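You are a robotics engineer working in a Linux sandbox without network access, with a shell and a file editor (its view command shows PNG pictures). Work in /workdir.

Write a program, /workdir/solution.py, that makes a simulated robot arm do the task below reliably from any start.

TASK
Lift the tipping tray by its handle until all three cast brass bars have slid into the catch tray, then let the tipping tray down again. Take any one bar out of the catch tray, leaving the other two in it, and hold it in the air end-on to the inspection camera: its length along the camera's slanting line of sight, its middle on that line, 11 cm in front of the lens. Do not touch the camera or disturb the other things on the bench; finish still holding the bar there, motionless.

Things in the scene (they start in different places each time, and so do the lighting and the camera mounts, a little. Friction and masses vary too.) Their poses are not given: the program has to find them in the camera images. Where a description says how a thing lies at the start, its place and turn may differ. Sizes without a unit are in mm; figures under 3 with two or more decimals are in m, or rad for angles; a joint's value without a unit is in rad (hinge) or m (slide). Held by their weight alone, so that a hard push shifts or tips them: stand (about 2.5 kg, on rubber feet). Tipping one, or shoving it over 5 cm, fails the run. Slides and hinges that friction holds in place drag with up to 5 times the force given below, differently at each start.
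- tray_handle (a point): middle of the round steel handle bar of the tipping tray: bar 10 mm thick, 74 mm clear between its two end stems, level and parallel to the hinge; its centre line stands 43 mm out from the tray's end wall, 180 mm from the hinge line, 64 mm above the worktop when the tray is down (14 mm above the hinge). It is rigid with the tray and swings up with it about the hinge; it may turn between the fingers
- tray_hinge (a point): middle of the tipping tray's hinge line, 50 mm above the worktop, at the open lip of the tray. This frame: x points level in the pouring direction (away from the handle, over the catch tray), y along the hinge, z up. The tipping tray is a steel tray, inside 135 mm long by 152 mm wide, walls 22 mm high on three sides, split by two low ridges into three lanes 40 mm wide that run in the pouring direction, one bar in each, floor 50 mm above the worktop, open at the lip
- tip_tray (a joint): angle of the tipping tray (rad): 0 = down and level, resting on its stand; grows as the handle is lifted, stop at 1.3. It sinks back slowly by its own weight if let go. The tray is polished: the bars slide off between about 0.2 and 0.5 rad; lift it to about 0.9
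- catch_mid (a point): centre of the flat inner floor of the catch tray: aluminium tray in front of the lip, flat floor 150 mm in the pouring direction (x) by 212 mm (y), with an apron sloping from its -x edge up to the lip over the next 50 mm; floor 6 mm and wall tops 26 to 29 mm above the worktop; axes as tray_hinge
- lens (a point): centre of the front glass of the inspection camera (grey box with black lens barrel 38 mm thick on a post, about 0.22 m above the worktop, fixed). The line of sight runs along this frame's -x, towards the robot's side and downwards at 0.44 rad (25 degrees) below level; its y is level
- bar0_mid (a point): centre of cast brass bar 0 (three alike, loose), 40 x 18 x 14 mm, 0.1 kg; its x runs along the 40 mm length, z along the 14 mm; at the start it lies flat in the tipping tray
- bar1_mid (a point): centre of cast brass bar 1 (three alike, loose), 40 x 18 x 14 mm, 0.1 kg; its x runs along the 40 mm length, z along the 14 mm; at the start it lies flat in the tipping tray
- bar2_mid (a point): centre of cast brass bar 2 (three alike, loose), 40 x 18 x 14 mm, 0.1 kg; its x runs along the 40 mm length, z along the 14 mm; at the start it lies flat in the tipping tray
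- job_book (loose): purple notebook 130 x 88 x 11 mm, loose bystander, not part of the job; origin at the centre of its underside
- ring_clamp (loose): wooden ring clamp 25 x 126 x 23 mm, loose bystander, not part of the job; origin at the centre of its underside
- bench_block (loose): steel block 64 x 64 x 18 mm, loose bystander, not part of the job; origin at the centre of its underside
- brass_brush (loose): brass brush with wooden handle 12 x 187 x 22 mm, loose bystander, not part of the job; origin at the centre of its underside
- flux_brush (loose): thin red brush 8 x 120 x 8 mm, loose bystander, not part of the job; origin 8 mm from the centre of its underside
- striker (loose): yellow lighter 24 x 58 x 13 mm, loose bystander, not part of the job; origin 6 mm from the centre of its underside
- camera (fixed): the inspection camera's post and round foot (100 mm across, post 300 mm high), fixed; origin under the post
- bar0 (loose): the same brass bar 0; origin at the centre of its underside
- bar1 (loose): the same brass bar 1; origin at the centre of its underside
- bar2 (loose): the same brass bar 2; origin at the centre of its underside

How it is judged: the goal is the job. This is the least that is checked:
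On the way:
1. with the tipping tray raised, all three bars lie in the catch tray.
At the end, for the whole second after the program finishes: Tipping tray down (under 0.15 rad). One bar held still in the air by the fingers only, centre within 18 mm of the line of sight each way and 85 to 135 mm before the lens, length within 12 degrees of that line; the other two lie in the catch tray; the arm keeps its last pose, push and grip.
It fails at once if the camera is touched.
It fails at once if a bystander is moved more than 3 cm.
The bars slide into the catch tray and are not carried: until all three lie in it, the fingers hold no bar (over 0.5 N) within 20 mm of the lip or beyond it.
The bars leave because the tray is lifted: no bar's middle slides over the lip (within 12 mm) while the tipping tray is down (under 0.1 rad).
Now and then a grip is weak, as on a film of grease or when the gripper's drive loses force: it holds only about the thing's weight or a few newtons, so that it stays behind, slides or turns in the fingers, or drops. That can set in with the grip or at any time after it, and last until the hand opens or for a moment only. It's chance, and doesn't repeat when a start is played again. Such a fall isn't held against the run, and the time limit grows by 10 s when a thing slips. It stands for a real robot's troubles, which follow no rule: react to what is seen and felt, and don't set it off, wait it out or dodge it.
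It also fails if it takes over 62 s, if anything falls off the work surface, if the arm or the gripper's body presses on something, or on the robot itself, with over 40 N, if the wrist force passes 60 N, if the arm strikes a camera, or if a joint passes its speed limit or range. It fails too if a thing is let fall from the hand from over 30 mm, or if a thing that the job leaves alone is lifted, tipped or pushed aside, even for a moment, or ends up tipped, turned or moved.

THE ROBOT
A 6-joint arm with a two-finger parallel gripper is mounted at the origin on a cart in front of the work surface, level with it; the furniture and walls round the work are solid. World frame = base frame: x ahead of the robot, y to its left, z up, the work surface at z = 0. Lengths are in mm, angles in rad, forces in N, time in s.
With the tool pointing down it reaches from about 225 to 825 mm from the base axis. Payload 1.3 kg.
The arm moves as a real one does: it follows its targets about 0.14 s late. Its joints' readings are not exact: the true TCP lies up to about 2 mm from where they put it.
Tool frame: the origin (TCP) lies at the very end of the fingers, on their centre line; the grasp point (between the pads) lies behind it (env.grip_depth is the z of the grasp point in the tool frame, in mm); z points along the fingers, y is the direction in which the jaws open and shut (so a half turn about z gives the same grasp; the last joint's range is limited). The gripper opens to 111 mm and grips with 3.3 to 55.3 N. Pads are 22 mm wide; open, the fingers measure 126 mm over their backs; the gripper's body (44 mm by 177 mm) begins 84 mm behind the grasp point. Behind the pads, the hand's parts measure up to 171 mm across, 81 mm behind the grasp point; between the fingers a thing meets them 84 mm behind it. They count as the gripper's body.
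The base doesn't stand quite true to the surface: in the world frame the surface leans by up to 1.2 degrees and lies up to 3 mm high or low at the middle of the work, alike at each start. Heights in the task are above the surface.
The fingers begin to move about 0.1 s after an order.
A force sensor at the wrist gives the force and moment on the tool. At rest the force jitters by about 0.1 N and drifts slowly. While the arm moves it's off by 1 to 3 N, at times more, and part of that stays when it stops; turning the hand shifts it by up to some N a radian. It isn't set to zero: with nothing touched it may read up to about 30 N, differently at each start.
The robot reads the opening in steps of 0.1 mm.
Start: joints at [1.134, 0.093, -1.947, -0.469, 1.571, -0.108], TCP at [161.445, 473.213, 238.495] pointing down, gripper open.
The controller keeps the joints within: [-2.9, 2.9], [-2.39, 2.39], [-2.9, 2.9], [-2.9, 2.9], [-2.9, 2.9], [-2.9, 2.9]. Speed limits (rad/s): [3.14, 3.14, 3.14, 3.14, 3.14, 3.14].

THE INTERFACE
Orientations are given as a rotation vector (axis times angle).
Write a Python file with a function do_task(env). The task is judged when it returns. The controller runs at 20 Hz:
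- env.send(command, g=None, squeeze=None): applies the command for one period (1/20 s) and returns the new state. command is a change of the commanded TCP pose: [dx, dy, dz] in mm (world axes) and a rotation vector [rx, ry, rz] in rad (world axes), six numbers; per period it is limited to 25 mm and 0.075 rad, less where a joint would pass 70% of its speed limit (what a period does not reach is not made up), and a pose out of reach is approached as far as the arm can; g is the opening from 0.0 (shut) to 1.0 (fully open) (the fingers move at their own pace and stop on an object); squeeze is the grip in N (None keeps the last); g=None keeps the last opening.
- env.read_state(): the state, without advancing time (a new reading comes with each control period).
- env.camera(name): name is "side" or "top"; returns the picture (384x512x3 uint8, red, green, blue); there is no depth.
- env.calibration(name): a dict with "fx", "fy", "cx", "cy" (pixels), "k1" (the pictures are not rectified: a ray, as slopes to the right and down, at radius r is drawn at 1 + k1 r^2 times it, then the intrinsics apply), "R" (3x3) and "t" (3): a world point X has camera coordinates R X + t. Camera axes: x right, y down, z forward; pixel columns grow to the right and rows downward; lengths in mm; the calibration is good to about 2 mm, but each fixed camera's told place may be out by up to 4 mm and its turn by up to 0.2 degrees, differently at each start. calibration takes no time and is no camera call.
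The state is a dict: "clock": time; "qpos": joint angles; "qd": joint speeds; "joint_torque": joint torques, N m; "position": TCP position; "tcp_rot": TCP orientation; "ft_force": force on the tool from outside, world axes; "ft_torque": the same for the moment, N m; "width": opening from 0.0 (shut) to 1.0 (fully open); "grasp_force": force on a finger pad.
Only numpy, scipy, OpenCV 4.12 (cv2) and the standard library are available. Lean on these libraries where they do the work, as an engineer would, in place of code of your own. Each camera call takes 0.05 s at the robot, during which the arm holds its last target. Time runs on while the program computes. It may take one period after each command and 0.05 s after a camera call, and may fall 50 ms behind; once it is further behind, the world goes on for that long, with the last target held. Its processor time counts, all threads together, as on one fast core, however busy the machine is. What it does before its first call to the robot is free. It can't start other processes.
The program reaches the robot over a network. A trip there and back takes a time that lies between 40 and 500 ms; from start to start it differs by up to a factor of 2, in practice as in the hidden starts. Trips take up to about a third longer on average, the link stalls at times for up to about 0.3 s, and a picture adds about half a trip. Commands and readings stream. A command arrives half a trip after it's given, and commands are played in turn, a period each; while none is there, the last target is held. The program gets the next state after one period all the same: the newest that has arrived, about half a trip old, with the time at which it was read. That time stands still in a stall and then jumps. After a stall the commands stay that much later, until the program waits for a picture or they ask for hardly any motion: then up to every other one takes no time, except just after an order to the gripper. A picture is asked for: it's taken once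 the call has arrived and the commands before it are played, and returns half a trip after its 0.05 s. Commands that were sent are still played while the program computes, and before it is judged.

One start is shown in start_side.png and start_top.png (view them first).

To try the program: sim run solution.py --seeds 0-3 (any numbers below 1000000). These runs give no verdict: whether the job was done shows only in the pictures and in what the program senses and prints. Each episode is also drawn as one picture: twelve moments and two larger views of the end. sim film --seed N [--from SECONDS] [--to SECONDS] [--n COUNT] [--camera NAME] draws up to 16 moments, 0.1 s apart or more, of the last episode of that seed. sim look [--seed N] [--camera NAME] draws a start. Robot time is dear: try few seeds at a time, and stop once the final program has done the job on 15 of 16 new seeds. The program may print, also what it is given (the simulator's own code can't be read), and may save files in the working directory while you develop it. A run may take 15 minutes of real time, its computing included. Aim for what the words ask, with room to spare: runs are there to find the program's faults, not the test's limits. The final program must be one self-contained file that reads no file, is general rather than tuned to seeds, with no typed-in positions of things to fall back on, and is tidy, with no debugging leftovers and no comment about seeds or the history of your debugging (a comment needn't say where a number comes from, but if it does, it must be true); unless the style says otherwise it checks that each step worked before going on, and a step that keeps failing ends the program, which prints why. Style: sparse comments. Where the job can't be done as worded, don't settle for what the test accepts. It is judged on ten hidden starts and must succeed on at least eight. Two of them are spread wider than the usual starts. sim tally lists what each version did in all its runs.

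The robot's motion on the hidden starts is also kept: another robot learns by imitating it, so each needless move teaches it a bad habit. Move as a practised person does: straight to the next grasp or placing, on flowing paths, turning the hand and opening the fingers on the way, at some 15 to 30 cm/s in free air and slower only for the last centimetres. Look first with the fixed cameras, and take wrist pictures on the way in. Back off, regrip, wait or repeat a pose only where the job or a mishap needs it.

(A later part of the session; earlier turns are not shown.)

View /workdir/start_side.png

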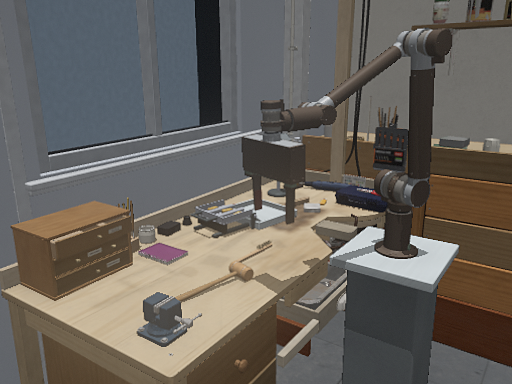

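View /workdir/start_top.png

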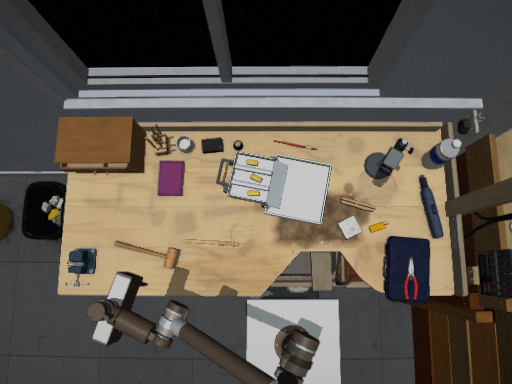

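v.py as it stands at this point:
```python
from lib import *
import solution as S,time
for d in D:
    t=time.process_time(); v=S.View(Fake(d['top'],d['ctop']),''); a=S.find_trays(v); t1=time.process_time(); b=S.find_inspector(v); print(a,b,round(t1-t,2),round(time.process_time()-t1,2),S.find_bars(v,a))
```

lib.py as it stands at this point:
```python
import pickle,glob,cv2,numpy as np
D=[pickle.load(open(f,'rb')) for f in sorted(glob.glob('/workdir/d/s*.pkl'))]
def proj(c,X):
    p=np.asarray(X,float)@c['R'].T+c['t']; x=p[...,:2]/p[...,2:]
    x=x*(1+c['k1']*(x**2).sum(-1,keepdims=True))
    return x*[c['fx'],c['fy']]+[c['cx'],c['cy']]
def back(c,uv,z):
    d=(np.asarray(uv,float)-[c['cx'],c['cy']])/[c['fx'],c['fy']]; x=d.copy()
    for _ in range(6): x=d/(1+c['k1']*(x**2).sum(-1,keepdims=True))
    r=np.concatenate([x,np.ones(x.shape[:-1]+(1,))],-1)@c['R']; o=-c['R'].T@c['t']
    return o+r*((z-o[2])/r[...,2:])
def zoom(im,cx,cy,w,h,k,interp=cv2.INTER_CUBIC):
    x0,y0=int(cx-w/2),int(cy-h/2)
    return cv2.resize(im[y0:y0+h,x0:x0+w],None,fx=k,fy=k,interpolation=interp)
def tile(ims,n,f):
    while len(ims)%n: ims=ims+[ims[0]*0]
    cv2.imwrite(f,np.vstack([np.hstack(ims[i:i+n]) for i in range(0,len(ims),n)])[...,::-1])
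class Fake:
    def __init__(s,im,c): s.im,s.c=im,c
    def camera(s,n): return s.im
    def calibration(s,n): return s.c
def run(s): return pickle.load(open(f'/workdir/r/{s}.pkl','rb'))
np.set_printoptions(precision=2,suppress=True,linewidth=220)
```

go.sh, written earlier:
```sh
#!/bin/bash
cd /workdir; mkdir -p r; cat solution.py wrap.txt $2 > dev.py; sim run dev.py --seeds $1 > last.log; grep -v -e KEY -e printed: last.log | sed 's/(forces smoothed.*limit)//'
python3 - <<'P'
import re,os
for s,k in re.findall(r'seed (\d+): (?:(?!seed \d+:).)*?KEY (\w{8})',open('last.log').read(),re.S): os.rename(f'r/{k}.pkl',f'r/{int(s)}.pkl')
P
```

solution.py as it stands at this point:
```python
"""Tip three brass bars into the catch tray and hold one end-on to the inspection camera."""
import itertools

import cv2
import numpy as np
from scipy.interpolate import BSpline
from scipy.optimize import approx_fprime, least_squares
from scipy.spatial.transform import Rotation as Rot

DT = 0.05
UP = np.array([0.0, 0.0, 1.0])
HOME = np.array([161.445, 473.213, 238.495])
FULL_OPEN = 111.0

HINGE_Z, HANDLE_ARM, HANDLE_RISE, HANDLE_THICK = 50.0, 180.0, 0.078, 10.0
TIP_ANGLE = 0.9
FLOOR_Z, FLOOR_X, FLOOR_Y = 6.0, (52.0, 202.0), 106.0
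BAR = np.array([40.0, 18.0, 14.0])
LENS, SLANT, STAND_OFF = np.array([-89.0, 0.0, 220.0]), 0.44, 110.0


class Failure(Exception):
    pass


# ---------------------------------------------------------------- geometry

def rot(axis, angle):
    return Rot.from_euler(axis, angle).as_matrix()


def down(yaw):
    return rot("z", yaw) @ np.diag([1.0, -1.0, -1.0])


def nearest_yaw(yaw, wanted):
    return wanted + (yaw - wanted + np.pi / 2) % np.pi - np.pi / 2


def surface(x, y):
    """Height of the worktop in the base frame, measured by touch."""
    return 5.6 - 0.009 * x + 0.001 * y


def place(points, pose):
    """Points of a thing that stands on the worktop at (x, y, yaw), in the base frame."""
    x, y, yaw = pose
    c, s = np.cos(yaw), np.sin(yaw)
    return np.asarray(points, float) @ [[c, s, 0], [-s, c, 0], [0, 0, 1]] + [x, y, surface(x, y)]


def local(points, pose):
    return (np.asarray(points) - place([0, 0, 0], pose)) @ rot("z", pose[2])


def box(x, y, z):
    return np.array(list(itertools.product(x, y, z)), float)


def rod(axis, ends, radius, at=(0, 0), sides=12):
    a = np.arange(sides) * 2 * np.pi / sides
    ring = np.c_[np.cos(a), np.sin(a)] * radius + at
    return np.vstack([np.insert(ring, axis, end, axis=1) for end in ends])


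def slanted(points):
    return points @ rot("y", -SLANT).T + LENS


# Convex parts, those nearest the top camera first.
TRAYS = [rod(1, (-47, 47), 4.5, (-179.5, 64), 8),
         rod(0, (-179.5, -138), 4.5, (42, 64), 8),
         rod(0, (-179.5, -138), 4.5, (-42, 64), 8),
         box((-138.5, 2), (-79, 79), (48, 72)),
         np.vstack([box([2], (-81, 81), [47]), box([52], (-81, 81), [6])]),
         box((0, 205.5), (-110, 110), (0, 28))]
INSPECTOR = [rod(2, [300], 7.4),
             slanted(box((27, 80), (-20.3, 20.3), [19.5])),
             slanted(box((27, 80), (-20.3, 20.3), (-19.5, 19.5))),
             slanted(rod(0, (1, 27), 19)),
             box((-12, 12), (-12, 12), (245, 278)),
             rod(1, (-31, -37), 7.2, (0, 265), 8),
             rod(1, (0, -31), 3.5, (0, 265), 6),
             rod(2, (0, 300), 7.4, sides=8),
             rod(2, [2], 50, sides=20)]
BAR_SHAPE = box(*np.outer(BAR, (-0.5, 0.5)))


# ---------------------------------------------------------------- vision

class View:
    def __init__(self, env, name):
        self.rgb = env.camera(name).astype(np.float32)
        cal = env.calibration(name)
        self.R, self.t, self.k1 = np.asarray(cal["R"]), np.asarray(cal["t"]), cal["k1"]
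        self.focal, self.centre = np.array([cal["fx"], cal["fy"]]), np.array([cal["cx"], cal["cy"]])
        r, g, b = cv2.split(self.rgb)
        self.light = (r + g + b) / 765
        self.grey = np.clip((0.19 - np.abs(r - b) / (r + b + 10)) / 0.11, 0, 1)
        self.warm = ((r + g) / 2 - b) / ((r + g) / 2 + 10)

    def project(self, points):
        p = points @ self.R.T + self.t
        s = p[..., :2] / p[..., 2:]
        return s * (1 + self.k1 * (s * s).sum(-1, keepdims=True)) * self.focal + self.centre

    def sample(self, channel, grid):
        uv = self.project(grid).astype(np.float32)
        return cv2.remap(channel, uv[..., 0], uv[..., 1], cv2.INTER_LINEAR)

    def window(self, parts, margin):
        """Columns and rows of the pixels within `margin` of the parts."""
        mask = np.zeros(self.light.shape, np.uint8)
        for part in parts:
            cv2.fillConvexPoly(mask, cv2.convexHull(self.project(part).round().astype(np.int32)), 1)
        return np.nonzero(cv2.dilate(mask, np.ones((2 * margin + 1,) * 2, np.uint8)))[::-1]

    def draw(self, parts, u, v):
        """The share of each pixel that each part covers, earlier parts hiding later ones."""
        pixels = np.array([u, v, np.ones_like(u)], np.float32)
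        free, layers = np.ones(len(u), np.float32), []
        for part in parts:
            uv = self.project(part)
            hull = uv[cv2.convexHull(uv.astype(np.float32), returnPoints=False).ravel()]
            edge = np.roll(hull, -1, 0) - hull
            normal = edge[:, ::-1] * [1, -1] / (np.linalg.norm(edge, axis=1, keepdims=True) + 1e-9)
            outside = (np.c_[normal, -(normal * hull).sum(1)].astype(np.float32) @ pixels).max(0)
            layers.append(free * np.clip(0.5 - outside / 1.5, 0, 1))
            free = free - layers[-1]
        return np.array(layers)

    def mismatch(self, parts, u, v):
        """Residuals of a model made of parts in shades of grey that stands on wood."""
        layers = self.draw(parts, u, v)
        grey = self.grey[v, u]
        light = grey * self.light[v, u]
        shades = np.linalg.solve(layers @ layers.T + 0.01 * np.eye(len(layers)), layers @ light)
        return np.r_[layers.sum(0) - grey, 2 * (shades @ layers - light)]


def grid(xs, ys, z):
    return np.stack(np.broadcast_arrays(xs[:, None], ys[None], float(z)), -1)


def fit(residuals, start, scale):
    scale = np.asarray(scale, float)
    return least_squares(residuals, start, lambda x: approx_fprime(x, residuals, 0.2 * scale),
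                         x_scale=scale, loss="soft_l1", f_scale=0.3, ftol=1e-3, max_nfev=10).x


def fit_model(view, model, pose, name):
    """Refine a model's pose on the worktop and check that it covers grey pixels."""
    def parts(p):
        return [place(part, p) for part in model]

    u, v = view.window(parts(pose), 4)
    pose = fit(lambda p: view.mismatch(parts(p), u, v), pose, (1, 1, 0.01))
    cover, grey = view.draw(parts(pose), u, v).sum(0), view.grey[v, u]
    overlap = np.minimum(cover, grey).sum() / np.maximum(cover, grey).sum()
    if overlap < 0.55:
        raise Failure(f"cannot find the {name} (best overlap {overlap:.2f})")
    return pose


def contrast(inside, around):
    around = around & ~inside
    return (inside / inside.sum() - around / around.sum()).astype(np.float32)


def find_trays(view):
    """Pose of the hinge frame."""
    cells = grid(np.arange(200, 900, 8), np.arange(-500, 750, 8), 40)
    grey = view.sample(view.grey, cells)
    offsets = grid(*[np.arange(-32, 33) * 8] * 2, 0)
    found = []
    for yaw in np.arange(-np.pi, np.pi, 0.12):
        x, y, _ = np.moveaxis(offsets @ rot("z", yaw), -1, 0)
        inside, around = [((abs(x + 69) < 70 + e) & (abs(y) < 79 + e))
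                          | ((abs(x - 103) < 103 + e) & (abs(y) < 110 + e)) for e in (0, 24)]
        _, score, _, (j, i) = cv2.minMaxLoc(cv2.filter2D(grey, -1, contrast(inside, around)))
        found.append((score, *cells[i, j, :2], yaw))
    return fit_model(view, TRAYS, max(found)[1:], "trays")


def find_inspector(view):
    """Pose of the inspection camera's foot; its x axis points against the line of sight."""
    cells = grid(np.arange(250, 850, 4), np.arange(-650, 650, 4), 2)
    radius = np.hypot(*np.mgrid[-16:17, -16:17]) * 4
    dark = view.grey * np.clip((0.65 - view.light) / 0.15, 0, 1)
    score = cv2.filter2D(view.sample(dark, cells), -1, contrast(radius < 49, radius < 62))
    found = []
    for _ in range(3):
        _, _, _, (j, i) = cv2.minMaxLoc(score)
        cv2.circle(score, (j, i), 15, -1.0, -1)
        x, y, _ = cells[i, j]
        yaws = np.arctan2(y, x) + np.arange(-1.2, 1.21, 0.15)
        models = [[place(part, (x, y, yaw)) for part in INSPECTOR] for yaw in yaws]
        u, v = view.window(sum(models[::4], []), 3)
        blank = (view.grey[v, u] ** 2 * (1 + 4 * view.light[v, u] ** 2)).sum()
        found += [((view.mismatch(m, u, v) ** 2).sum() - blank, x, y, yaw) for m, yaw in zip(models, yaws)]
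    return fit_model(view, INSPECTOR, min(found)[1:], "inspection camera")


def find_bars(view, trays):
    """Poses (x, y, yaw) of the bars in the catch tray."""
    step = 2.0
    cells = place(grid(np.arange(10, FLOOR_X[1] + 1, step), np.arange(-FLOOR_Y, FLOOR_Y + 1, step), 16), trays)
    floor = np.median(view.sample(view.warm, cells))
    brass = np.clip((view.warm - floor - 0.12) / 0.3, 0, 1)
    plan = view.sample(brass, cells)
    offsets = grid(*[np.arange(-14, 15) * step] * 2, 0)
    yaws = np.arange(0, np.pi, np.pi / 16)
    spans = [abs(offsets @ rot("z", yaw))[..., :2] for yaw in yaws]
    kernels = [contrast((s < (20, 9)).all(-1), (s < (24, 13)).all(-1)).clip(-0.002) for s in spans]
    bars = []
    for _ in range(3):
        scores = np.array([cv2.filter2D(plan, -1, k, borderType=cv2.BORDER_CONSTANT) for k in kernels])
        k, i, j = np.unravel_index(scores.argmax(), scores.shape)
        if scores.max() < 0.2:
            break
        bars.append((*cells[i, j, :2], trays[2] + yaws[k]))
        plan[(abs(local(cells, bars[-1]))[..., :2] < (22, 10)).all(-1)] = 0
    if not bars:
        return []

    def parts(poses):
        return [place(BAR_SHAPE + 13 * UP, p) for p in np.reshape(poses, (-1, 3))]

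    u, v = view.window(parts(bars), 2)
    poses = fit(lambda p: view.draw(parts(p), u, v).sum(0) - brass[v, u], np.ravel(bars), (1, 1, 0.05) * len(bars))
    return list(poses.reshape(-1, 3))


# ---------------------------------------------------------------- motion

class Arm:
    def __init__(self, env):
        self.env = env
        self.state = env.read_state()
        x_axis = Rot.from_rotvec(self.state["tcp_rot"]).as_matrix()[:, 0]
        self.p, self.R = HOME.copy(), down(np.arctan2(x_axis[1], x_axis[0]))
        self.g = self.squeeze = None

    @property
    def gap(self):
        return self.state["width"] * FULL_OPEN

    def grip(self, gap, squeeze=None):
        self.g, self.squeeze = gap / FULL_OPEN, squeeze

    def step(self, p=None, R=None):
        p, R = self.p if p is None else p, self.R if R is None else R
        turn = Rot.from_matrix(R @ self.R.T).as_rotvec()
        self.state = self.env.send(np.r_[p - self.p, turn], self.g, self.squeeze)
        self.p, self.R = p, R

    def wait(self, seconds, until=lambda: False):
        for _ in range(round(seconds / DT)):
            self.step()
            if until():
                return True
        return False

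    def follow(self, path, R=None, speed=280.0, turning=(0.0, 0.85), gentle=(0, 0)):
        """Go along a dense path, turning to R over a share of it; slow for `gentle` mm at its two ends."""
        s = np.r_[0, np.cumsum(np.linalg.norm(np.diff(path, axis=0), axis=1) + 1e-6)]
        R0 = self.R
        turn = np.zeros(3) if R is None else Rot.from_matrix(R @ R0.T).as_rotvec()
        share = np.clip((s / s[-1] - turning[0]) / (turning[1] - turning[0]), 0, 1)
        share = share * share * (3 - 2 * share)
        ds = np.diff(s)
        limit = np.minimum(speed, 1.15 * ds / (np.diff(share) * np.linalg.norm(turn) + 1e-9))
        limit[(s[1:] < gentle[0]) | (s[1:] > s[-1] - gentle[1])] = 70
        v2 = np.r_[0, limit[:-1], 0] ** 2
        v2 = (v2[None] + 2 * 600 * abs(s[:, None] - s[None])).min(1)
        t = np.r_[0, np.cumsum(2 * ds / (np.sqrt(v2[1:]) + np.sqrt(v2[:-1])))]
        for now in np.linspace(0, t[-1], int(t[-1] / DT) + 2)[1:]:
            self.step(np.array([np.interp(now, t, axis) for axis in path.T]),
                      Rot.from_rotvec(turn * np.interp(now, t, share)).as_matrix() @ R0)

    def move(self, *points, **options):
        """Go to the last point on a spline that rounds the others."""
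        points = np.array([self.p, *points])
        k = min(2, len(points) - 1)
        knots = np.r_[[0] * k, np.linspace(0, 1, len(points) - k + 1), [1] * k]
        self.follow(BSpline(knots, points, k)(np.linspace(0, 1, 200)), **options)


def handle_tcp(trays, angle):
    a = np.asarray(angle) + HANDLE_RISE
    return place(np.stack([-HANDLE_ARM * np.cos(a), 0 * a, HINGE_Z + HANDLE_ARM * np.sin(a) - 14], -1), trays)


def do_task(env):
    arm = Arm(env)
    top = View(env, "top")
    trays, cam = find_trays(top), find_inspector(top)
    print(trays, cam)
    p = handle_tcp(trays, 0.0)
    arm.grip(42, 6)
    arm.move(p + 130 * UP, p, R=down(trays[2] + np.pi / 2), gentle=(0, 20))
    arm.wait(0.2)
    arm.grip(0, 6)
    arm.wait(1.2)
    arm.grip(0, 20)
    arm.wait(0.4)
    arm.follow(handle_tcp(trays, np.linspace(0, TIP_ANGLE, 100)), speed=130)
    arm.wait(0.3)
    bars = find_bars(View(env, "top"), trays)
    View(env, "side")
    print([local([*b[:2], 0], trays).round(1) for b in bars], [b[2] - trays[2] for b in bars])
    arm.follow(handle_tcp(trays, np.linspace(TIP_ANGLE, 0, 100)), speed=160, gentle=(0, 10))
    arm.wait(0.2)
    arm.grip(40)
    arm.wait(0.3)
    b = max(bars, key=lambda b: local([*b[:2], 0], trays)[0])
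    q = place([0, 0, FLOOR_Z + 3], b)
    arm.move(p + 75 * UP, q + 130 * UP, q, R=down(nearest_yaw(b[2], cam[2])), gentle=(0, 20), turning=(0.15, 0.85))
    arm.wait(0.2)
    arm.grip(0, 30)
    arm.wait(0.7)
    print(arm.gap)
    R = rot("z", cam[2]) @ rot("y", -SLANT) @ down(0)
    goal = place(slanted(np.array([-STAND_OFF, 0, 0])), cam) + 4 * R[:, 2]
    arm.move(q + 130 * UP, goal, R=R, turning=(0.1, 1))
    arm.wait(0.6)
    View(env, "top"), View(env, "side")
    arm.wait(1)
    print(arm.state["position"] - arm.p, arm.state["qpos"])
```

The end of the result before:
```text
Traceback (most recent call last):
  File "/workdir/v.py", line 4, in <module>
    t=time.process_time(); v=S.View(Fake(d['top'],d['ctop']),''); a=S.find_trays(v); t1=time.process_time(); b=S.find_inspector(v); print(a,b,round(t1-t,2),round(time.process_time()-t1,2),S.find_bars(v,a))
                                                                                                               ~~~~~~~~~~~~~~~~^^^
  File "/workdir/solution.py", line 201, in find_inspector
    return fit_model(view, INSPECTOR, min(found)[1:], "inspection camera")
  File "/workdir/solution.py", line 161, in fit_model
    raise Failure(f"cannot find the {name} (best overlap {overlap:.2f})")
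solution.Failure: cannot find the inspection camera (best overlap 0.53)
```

```bash
cd /workdir; python3 - <<'E'
s=open('solution.py').read()
s=s.replace('''        blank = (view.grey[v, u] ** 2 * (1 + 4 * view.light[v, u] ** 2)).sum()
        found += [((view.mismatch(m, u, v) ** 2).sum() - blank, x, y, yaw) for m, yaw in zip(models, yaws)]
''','''        found += [((view.mismatch(m, u, v) ** 2).sum(), x, y, yaw) for m, yaw in zip(models, yaws)]
''').replace("    if overlap < 0.55","    print(overlap)\n    if overlap < 0.55")
open('solution.py','w').write(s)
E
OMP_NUM_THREADS=1 OPENBLAS_NUM_THREADS=1 python3 v.py;  sed -i '/print(overlap)/d' solution.py
```

```text
0.9350652
0.8769721
[523.39 193.1   -1.77] [ 681.87 -205.55   -0.11] 0.09 0.06 []
0.93275565
0.9433044
[502.12 226.43  -1.39] [ 658.08 -215.71   -0.31] 0.09 0.06 []
0.93383753
0.94131655
[528.17 189.24  -1.73] [ 650.05 -268.04   -0.52] 0.1 0.06 []
0.9366725
0.91853476
[437.71 205.51  -1.54] [ 624.9  -354.75   -0.45] 0.09 0.06 []
0.93379444
0.9400752
[522.12 105.61  -1.74] [ 626.31 -331.63   -0.45] 0.09 0.06 []
0.9353415
0.9406351
[545.27 178.67  -1.66] [ 619.62 -258.34   -0.52] 0.08 0.05 []
0.93402743
0.8437277
[471.03 115.06  -1.62] [ 670.95 -191.54   -0.34] 0.09 0.06 []
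0.93559754
0.9448154
[506.07 130.63  -1.68] [ 649.22 -257.4    -0.05] 0.08 0.06 []
0.93455994
0.88216007
[496.85 113.04  -1.46] [ 662.87 -213.18   -0.33] 0.08 0.06 []
0.93362284
0.9376146
[534.45 112.77  -1.46] [ 637.29 -292.59    0.  ] 0.08 0.06 []
0.93620646
0.9409752
[519.71 123.88  -1.71] [ 631.43 -313.24   -0.05] 0.09 0.06 []
0.9365248
0.9449995
[505.51 144.06  -1.76] [ 629.89 -270.66   -0.49] 0.09 0.06 []
```

```bash
cd /workdir; ./go.sh 0-2
```

```text
seed 0: ran (17.17 s, 0.21 s of it while the program computed)
  peaks : {'wrist_N': 15.85, 'joint_speed': 0.49}
    [523.39036175 193.09797503  -1.76713761] [ 6.81870624e+02 -2.05545619e+02 -1.08630333e-01]
    [array([141.9,   1.3,  -1.1]), array([151. , -59.1,  -1.1]), array([162.2,  56.8,  -1.1])] [np.float64(0.06475383742450558), np.float64(0.3363409471186749), np.float64(2.8332716046824364)]
    17.728833693304534
    [-0.01181284 -0.02472427  0.00104643] [-0.53406693  0.29056227 -2.31762223 -1.44249386  1.74747947 -0.38913586]
seed 1: ran (16.46 s, 0.22 s of it while the program computed)
  peaks : {'wrist_N': 23.41, 'joint_speed': 0.51}
    [502.11676426 226.42686687  -1.39339828] [ 6.58084707e+02 -2.15712404e+02 -3.09956195e-01]
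    [array([131.7,  -1.7,  -1.3]), array([142.6, -60.2,  -1.3]), array([125.2,  50.4,  -1.3])] [np.float64(-0.10476039766093637), np.float64(0.2943943299197511), np.float64(0.28797075275681494)]
    17.728833693304534
    [-0.10378214 -0.03228311 -0.0969728 ] [-0.45278769  0.26023006 -2.39466375 -1.51991782  1.63137498 -0.1294408 ]
seed 2: ran (16.82 s, 0.22 s of it while the program computed)
  peaks : {'wrist_N': 8.47, 'joint_speed': 0.47}
    [528.16920653 189.24007775  -1.73466408] [ 6.50045664e+02 -2.68040190e+02 -5.18650056e-01]
    [array([181.4,  -2.2,  -1. ]), array([165.3, -58.6,  -1. ]), array([157.9,  53.6,  -1. ])] [np.float64(0.3775921277940866), np.float64(-0.02128306020971782), np.float64(2.8137046614243078)]
    17.728833693304534
    [-0.00485608 -0.00711179 -0.01128508] [-0.43328455  0.28574057 -2.3534582  -1.5069757   1.53448429  0.07678294]
seed 0 drawn, picture: /workdir/pics/film_18_0.png
seed 1 drawn, picture: /workdir/pics/film_18_1.png
seed 2 drawn, picture: /workdir/pics/film_18_2.png
3 run
```

View /workdir/pics/film_18_0.png

```bash
cd /workdir; cat > log.py <<'E'
from lib import *
import sys, solution as S
r=run(sys.argv[1]); a,b=float(sys.argv[2]),float(sys.argv[3]); k=int(sys.argv[4]) if len(sys.argv)>4 else 1
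p=S.HOME.copy()
for i,(c,g,q,s) in enumerate(r['L']):
    p=p+c[:3]
    if a<=s['clock']<=b and i%k==0: print(i,'%.2f'%s['clock'],p.round(1),(s['position']-p).round(1),s['ft_force'].round(1),'g',None if g is None else round(g*111),q,'w %.1f f %.1f'%(s['width']*111,s['grasp_force']))
E
python3 log.py 1 2 12.5 2
cat > v.py <<'E'
from lib import *
ims=[]
for s in range(3):
    P=run(s)['P']
    ims+=[zoom(P[1][2],250,200,150,120,3),zoom(P[2][2],250,190,150,120,3),zoom(P[3][2],340,185,75,60,6),zoom(P[4][2],290,170,75,60,6)]
tile(ims,4,'v1.png')
E
python3 v.py
```

View /workdir/v1.png

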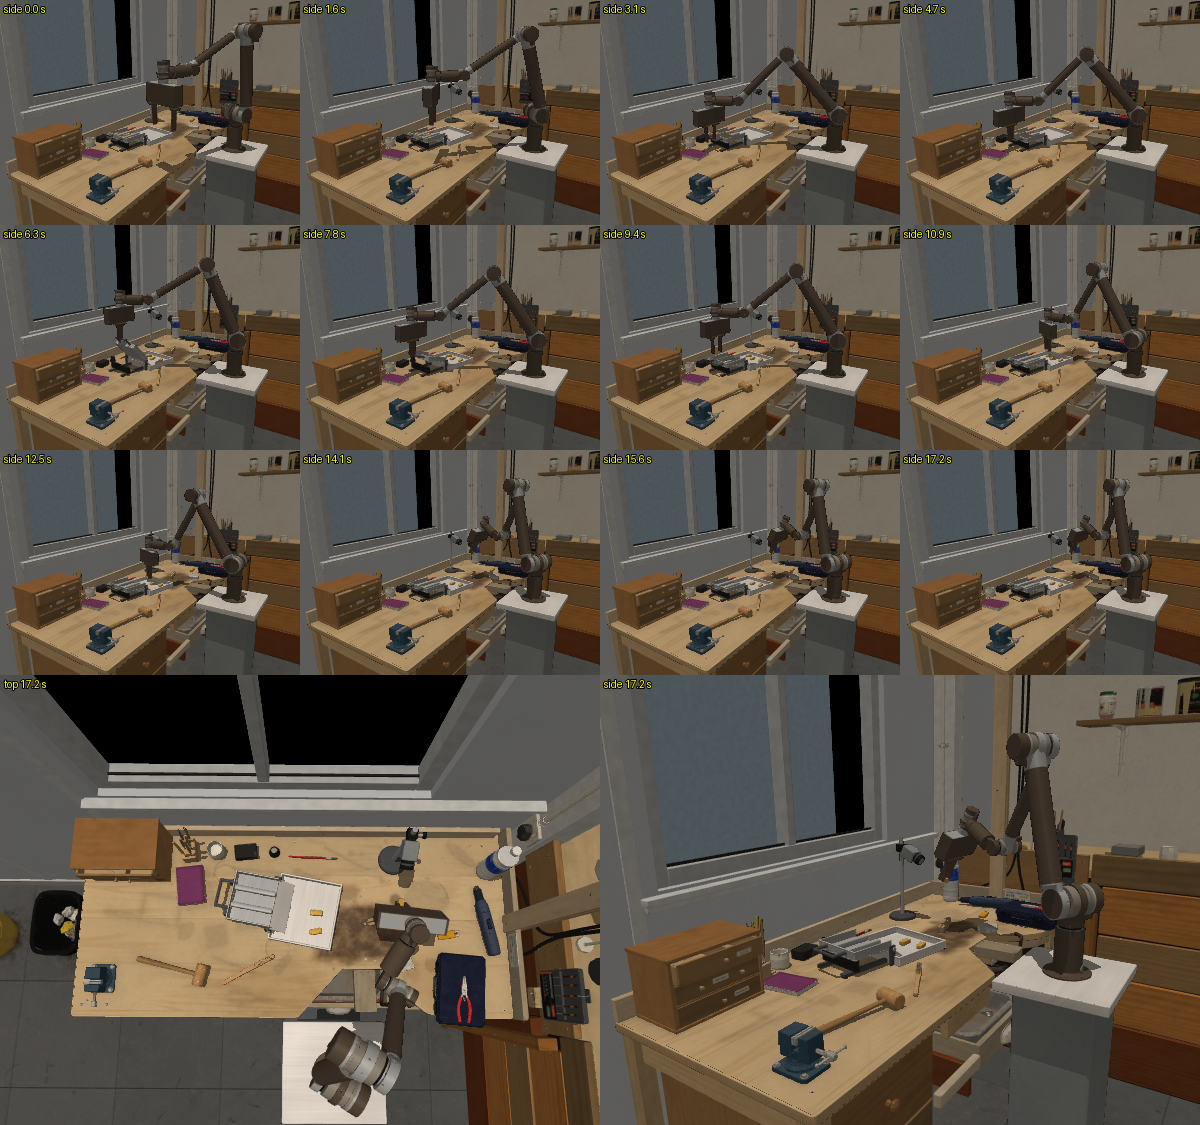

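```text
34 2.02 [468.5 403.5  71.5] [-9.2 -2.8 28.9] [-2.3 -7.3 -4.6] g 42 6 w 41.9 f 0.0
36 2.12 [469.6 403.3  64.6] [-1.7 -6.6 20.1] [-2.6 -6.2 -4. ] g 42 6 w 41.9 f 0.0
38 2.23 [470.3 403.1  57.7] [-0.3 -4.4 16.3] [-0.4 -6.5 -4. ] g 42 6 w 41.9 f 0.0
40 2.32 [470.4 403.1  52.3] [ 1.5 -3.5 14.9] [-1.6 -6.9 -3.4] g 42 6 w 41.9 f 0.0
42 2.42 [470.4 403.1  51.3] [ 2.5 -1.7  8.8] [-2.2 -7.6 -3.8] g 42 6 w 41.9 f 0.0
44 2.52 [470.4 403.1  51.3] [ 3.1 -0.8  4.1] [-2.4 -6.8 -3.7] g 42 6 w 41.9 f 0.0
46 2.62 [470.4 403.1  51.3] [3.1 0.1 2.7] [-2.3 -6.9 -3.8] g 0 6 w 41.9 f 0.0
48 2.73 [470.4 403.1  51.3] [2.2 0.8 2.1] [-2.2 -7.8 -3.9] g 0 6 w 41.9 f 0.0
50 2.82 [470.4 403.1  51.3] [0.8 1.  1.1] [-2.6 -7.4 -3.5] g 0 6 w 37.7 f 0.0
52 2.92 [470.4 403.1  51.3] [-0.3  1.6  0.7] [-4.2 -5.6 -3. ] g 0 6 w 22.2 f 1.9
54 3.02 [470.4 403.1  51.3] [ 2.1 -4.5  0.2] [ -8.7 -14.4   4. ] g 0 6 w 9.7 f 6.0
56 3.12 [470.4 403.1  51.3] [ 2.3 -4.5  0.1] [ -4.9 -13.5   1.6] g 0 6 w 9.7 f 6.0
58 3.23 [470.4 403.1  51.3] [ 2.3 -4.5  0.1] [ -6.2 -12.7   1.8] g 0 6 w 9.7 f 6.0
60 3.33 [470.4 403.1  51.3] [ 2.3 -4.5  0.1] [ -7.9 -12.3   2.7] g 0 6 w 9.7 f 6.0
62 3.42 [470.4 403.1  51.3] [ 2.3 -4.5  0.1] [ -7.1 -11.9   2.5] g 0 6 w 9.7 f 6.0
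64 3.52 [470.4 403.1  51.3] [ 2.3 -4.5  0.1] [ -7.2 -12.4   2.3] g 0 6 w 9.7 f 6.0
66 3.62 [470.4 403.1  51.3] [ 2.3 -4.5  0.1] [ -6.4 -12.5   1.7] g 0 6 w 9.7 f 6.0
68 3.73 [470.4 403.1  51.3] [ 2.3 -4.5  0.1] [ -6.4 -12.3   1.7] g 0 6 w 9.7 f 6.0
70 3.83 [470.4 403.1  51.3] [ 2.3 -4.5  0.1] [ -6.7 -12.2   1.4] g 0 20 w 9.7 f 6.0
72 3.92 [470.4 403.1  51.3] [ 2.3 -4.5  0.1] [ -7.4 -12.1   2. ] g 0 20 w 9.4 f 20.0
74 4.03 [470.4 403.1  51.3] [ 2.3 -4.5  0.1] [ -7.8 -12.6   2.2] g 0 20 w 9.4 f 20.0
76 4.12 [470.4 403.1  51.3] [ 2.3 -4.5  0.1] [ -7.5 -12.5   2. ] g 0 20 w 9.4 f 20.0
78 4.22 [470.5 403.   52.4] [ 2.3 -4.4 -1. ] [ -7.3 -12.4   2. ] g 0 20 w 9.4 f 20.0
80 4.33 [470.6 402.5  57.7] [ 2.2 -3.9 -6.3] [ -7.5 -12.4   2.2] g 0 20 w 9.4 f 20.0
82 4.42 [470.8 400.9  68.8] [  1.9  -2.3 -17.4] [ -7.2 -12.5   2.4] g 0 20 w 9.4 f 20.0
84 4.53 [471.3 398.3  81.2] [  1.1   0.1 -29.1] [ 6.3 -3.1 -8.3] g 0 20 w 9.4 f 20.0
86 4.62 [471.9 394.8  93.4] [ -2.    2.2 -34. ] [ 4.9 -6.1 -8.5] g 0 20 w 9.4 f 20.0
88 4.72 [472.7 390.5 105.3] [ -2.9   4.7 -34.7] [ 4.  -5.7 -8. ] g 0 20 w 9.4 f 20.0
90 4.82 [473.6 385.4 116.8] [ -3.3   7.5 -35. ] [ 3.5 -4.7 -8.5] g 0 20 w 9.4 f 20.0
92 4.92 [474.7 379.5 128. ] [ -3.5   9.7 -32.9] [ 3.3 -4.3 -9. ] g 0 20 w 9.4 f 20.0
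94 5.02 [475.9 372.8 138.7] [ -3.9  12.6 -32.6] [ 3.7 -4.8 -6.8] g 0 20 w 9.4 f 20.0
96 5.12 [477.2 365.4 148.9] [ -4.1  14.6 -30.2] [ 4.8 -4.2 -7.1] g 0 20 w 9.4 f 20.0
98 5.22 [478.6 357.3 158.6] [ -4.4  17.5 -29.6] [ 4.5 -3.  -7.6] g 0 20 w 9.4 f 20.0
100 5.32 [480.2 348.6 167.6] [ -4.7  19.8 -27.8] [ 3.7 -4.  -5.9] g 0 20 w 9.4 f 20.0
102 5.42 [481.9 339.3 176.1] [ -5.   21.3 -25. ] [ 3.5 -4.2 -6.7] g 0 20 w 9.4 f 20.0
104 5.53 [483.4 330.6 182.9] [ -5.2  22.1 -22.4] [ 4.2 -4.  -4.9] g 0 20 w 9.4 f 20.0
106 5.62 [484.2 326.3 186. ] [ -4.3  18.3 -16.7] [ 2.1 -3.1 -5.3] g 0 20 w 9.4 f 20.0
108 5.72 [484.4 325.4 186.6] [ -3.   12.3 -10.5] [ 0.9 -4.4 -6. ] g 0 20 w 9.4 f 20.0
110 5.83 [484.4 325.4 186.6] [-1.9  6.7 -5.5] [ 1.4 -4.3 -5.2] g 0 20 w 9.4 f 20.0
112 5.92 [484.4 325.4 186.6] [-1.3  3.9 -3.2] [ 1.  -4.3 -5.4] g 0 20 w 9.4 f 20.0
114 6.41 [484.2 326.3 186. ] [-0.4 -0.4  0.2] [ 0.3 -5.  -5.9] g 0 20 w 9.4 f 20.0
116 6.50 [483.4 330.7 182.9] [ 0.4 -4.8  3.4] [ 0.4 -5.3 -6. ] g 0 20 w 9.4 f 20.0
118 6.61 [481.8 339.7 175.8] [  2.  -13.8  10.5] [ 0.5 -5.1 -6.2] g 0 20 w 9.4 f 20.0
120 6.70 [479.8 351.  165.3] [  4.1 -24.6  20.5] [-4.4 -9.4 -4. ] g 0 20 w 9.4 f 20.0
122 6.81 [477.9 361.5 153.8] [  4.2 -26.2  24.8] [-3.7 -7.3 -4.3] g 0 20 w 9.4 f 20.0
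124 6.91 [476.2 371.  141.4] [  3.6 -24.4  26.6] [-2.2 -8.5 -3.9] g 0 20 w 9.4 f 20.0
126 7.01 [474.7 379.4 128.2] [  2.8 -21.4  27.1] [-4.  -8.4 -3. ] g 0 20 w 9.4 f 20.0
128 7.11 [473.4 386.6 114.3] [  2.1 -18.8  27.4] [-3.9 -6.8 -2.7] g 0 20 w 9.4 f 20.0
130 7.21 [472.3 392.6  99.8] [  1.4 -16.2  28.1] [-5.7 -9.9 -4.6] g 0 20 w 9.4 f 20.0
132 7.30 [471.5 397.3  84.8] [  0.9 -14.3  30. ] [ -7.2 -12.9  -5.1] g 0 20 w 9.4 f 20.0
134 7.41 [470.9 400.6  70.4] [  0.2 -11.3  28.4] [ -9.3 -14.2  -4. ] g 0 20 w 9.4 f 20.0
136 7.51 [470.6 402.1  60.9] [ 0.4 -8.1 23.4] [ -8.2 -14.2  -3. ] g 0 20 w 9.4 f 20.0
138 7.61 [470.5 402.8  54.3] [ 0.2 -6.  16.1] [ -8.1 -12.7  -5.2] g 0 20 w 9.4 f 20.0
140 7.71 [470.4 403.1  51.3] [-0.1 -4.9  8.6] [ -8.1 -13.1  -3.6] g 0 20 w 9.4 f 20.0
142 7.81 [470.4 403.1  51.3] [ 2.6 -3.3  5.7] [-10.2 -15.1   6.9] g 0 20 w 9.4 f 20.0
144 7.91 [470.4 403.1  51.3] [ 4.4 -2.3  5.6] [-13.3 -16.7  12. ] g 0 20 w 9.4 f 20.0
146 8.01 [470.4 403.1  51.3] [ 4.7 -2.2  5.5] [-14.7 -18.2  13.4] g 40 None w 9.4 f 20.0
148 8.11 [470.4 403.1  51.3] [ 5.1 -2.1  5.5] [ -7.  -13.7   0.6] g 40 None w 10.0 f 1.9
150 8.21 [470.4 403.1  51.3] [ 4.2 -0.7  1.7] [-1.7 -6.1 -5.6] g 40 None w 21.7 f 0.0
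152 8.31 [470.4 403.   54.3] [ 2.4  1.7 -1.2] [-2.6 -6.7 -3.3] g 40 None w 35.9 f 0.0
154 8.40 [470.4 401.9  63.3] [  0.2   4.8 -10.3] [-2.  -7.6 -3.4] g 40 None w 39.4 f 0.0
156 8.51 [470.4 397.1  77.4] [ -2.9  11.  -25.4] [-2.  -6.7 -4.2] g 40 None w 40.0 f 0.0
158 8.61 [470.3 384.5  94.1] [ -2.4  17.8 -37.1] [-1.7 -6.9 -5.7] g 40 None w 40.0 f 0.0
160 8.71 [470.1 362.6 109.1] [ -3.5  38.7 -36. ] [-2.1 -7.  -4.5] g 40 None w 40.0 f 0.0
162 8.81 [469.9 336.6 119.3] [ -2.7  52.9 -29.5] [-1.5 -7.  -4. ] g 40 None w 40.0 f 0.0
164 8.91 [469.7 309.4 125.9] [ -1.8  60.1 -20.7] [-4.1 -7.4 -5.3] g 40 None w 40.0 f 0.0
166 9.01 [469.6 285.  129.7] [ -1.1  59.4 -13.2] [-3.2 -7.4 -5.5] g 40 None w 40.0 f 0.0
168 9.11 [469.4 264.  131.9] [-0.7 53.8 -8. ] [-3.  -8.  -3.5] g 40 None w 40.0 f 0.0
170 9.21 [469.3 244.7 133.1] [-0.3 46.7 -5.3] [-2.3 -6.9 -1.9] g 40 None w 40.0 f 0.0
172 9.31 [469.1 226.1 133.7] [ 0.1 41.8 -3.8] [-2.6 -6.3 -4.3] g 40 None w 40.0 f 0.0
174 9.41 [469.  207.6 133.4] [ 0.8 39.2 -1.8] [-3.7 -5.5 -5.2] g 40 None w 40.0 f 0.0
176 9.51 [468.8 188.9 131.9] [ 0.9 38.7  0.5] [-4.2 -6.  -4.3] g 40 None w 40.0 f 0.0
178 9.61 [468.7 169.3 128.7] [ 0.8 40.2  3.5] [-4.7 -5.1 -3.5] g 40 None w 40.0 f 0.0
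180 9.71 [468.5 148.  122.8] [ 0.7 43.3  8.2] [-3.5 -4.9 -2.5] g 40 None w 40.0 f 0.0
182 9.81 [468.3 124.1 111.4] [ 0.6 48.5 16.6] [-2.5 -6.1 -1.6] g 40 None w 40.0 f 0.0
184 9.91 [468.2 102.6  93.6] [ 0.2 50.5 28.8] [-3.8 -4.7 -4.2] g 40 None w 40.0 f 0.0
186 10.01 [468.1  87.7  71.4] [ 1.7 43.7 44.1] [-3.1 -4.  -2.2] g 40 None w 40.0 f 0.0
188 10.11 [468.   80.4  51.4] [ 2.3 27.1 47.5] [-3.6 -4.1 -2.4] g 40 None w 40.0 f 0.0
190 10.21 [468.   77.3  36.5] [ 3.  10.1 41.8] [-3.2 -8.  -2.2] g 40 None w 40.0 f 0.0
192 10.31 [468.   76.2  27.2] [ 2.1  4.9 31.4] [-2.2 -5.2 -3.8] g 40 None w 40.0 f 0.0
194 10.41 [468.   75.7  20.3] [ 2.   0.  23.1] [-3.8 -4.6 -4.3] g 40 None w 40.0 f 0.0
196 10.51 [468.   75.5  13.5] [ 2.  -0.5 19.6] [-3.  -4.8 -4.3] g 40 None w 40.0 f 0.0
198 10.61 [468.   75.5  10.5] [ 2.3 -1.2 14.6] [-2.8 -4.3 -4.3] g 40 None w 40.0 f 0.0
200 10.71 [468.   75.5  10.5] [ 1.2 -1.   6.9] [-4.  -4.5 -3.4] g 40 None w 40.0 f 0.0
202 10.81 [468.   75.5  10.5] [ 0.7 -1.   2.5] [-4.4 -3.8 -4.1] g 40 None w 40.0 f 0.0
204 10.91 [468.   75.5  10.5] [ 0.6 -0.9  1.1] [-3.4 -3.8 -3.6] g 0 30 w 40.0 f 0.0
206 11.01 [468.   75.5  10.5] [ 0.5 -0.8  0.6] [-3.9 -4.1 -4. ] g 0 30 w 39.4 f 0.0
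208 11.11 [468.   75.5  10.5] [ 0.4 -0.8  0.3] [-3.6 -3.7 -3.7] g 0 30 w 27.8 f 0.0
210 11.21 [468.   75.5  10.5] [0.4 0.2 0.4] [-4.1 -4.2 -2.3] g 0 30 w 17.7 f 29.9
212 11.30 [468.   75.5  10.5] [0.4 0.2 0.4] [-4.2 -4.1 -3. ] g 0 30 w 17.7 f 29.9
214 11.41 [468.   75.5  10.5] [0.4 0.2 0.4] [-3.8 -4.2 -3.2] g 0 30 w 17.7 f 29.9
216 11.51 [468.   75.5  10.5] [0.4 0.2 0.4] [-3.8 -4.3 -2.9] g 0 30 w 17.7 f 29.9
218 11.60 [468.   75.4  13.4] [ 0.4  0.2 -2.6] [-4.  -4.  -2.7] g 0 30 w 17.7 f 29.9
220 11.71 [468.  75.  22.] [  0.4   0.7 -11.2] [-3.6 -4.3 -3.3] g 0 30 w 17.7 f 29.9
222 11.81 [468.1  72.9  36.4] [ -1.4   2.5 -25.5] [-3.3 -3.9 -4.2] g 0 30 w 17.7 f 29.9
224 11.91 [468.4  67.2  55.8] [ -4.3   7.9 -39. ] [-4.1 -3.5 -4.1] g 0 30 w 17.7 f 29.9
226 12.01 [469.   55.   78.5] [ -7.6  19.9 -49.5] [-2.5 -5.6 -6.1] g 0 30 w 17.7 f 29.9
228 12.11 [470.   37.   99.2] [ -8.5  36.1 -51.7] [-3.2 -3.1 -7. ] g 0 30 w 17.7 f 29.9
230 12.20 [471.1  15.5 116. ] [ -8.2  47.4 -48.6] [-4.1 -3.3 -3.5] g 0 30 w 17.7 f 29.9
232 12.31 [472.2  -5.9 128.5] [ -4.2  51.9 -36.6] [-2.3 -3.5 -4.7] g 0 30 w 17.7 f 29.9
234 12.41 [473.3 -27.4 138.2] [ -3.8  52.8 -29.3] [-5.  -5.1 -3.3] g 0 30 w 17.7 f 29.9
```

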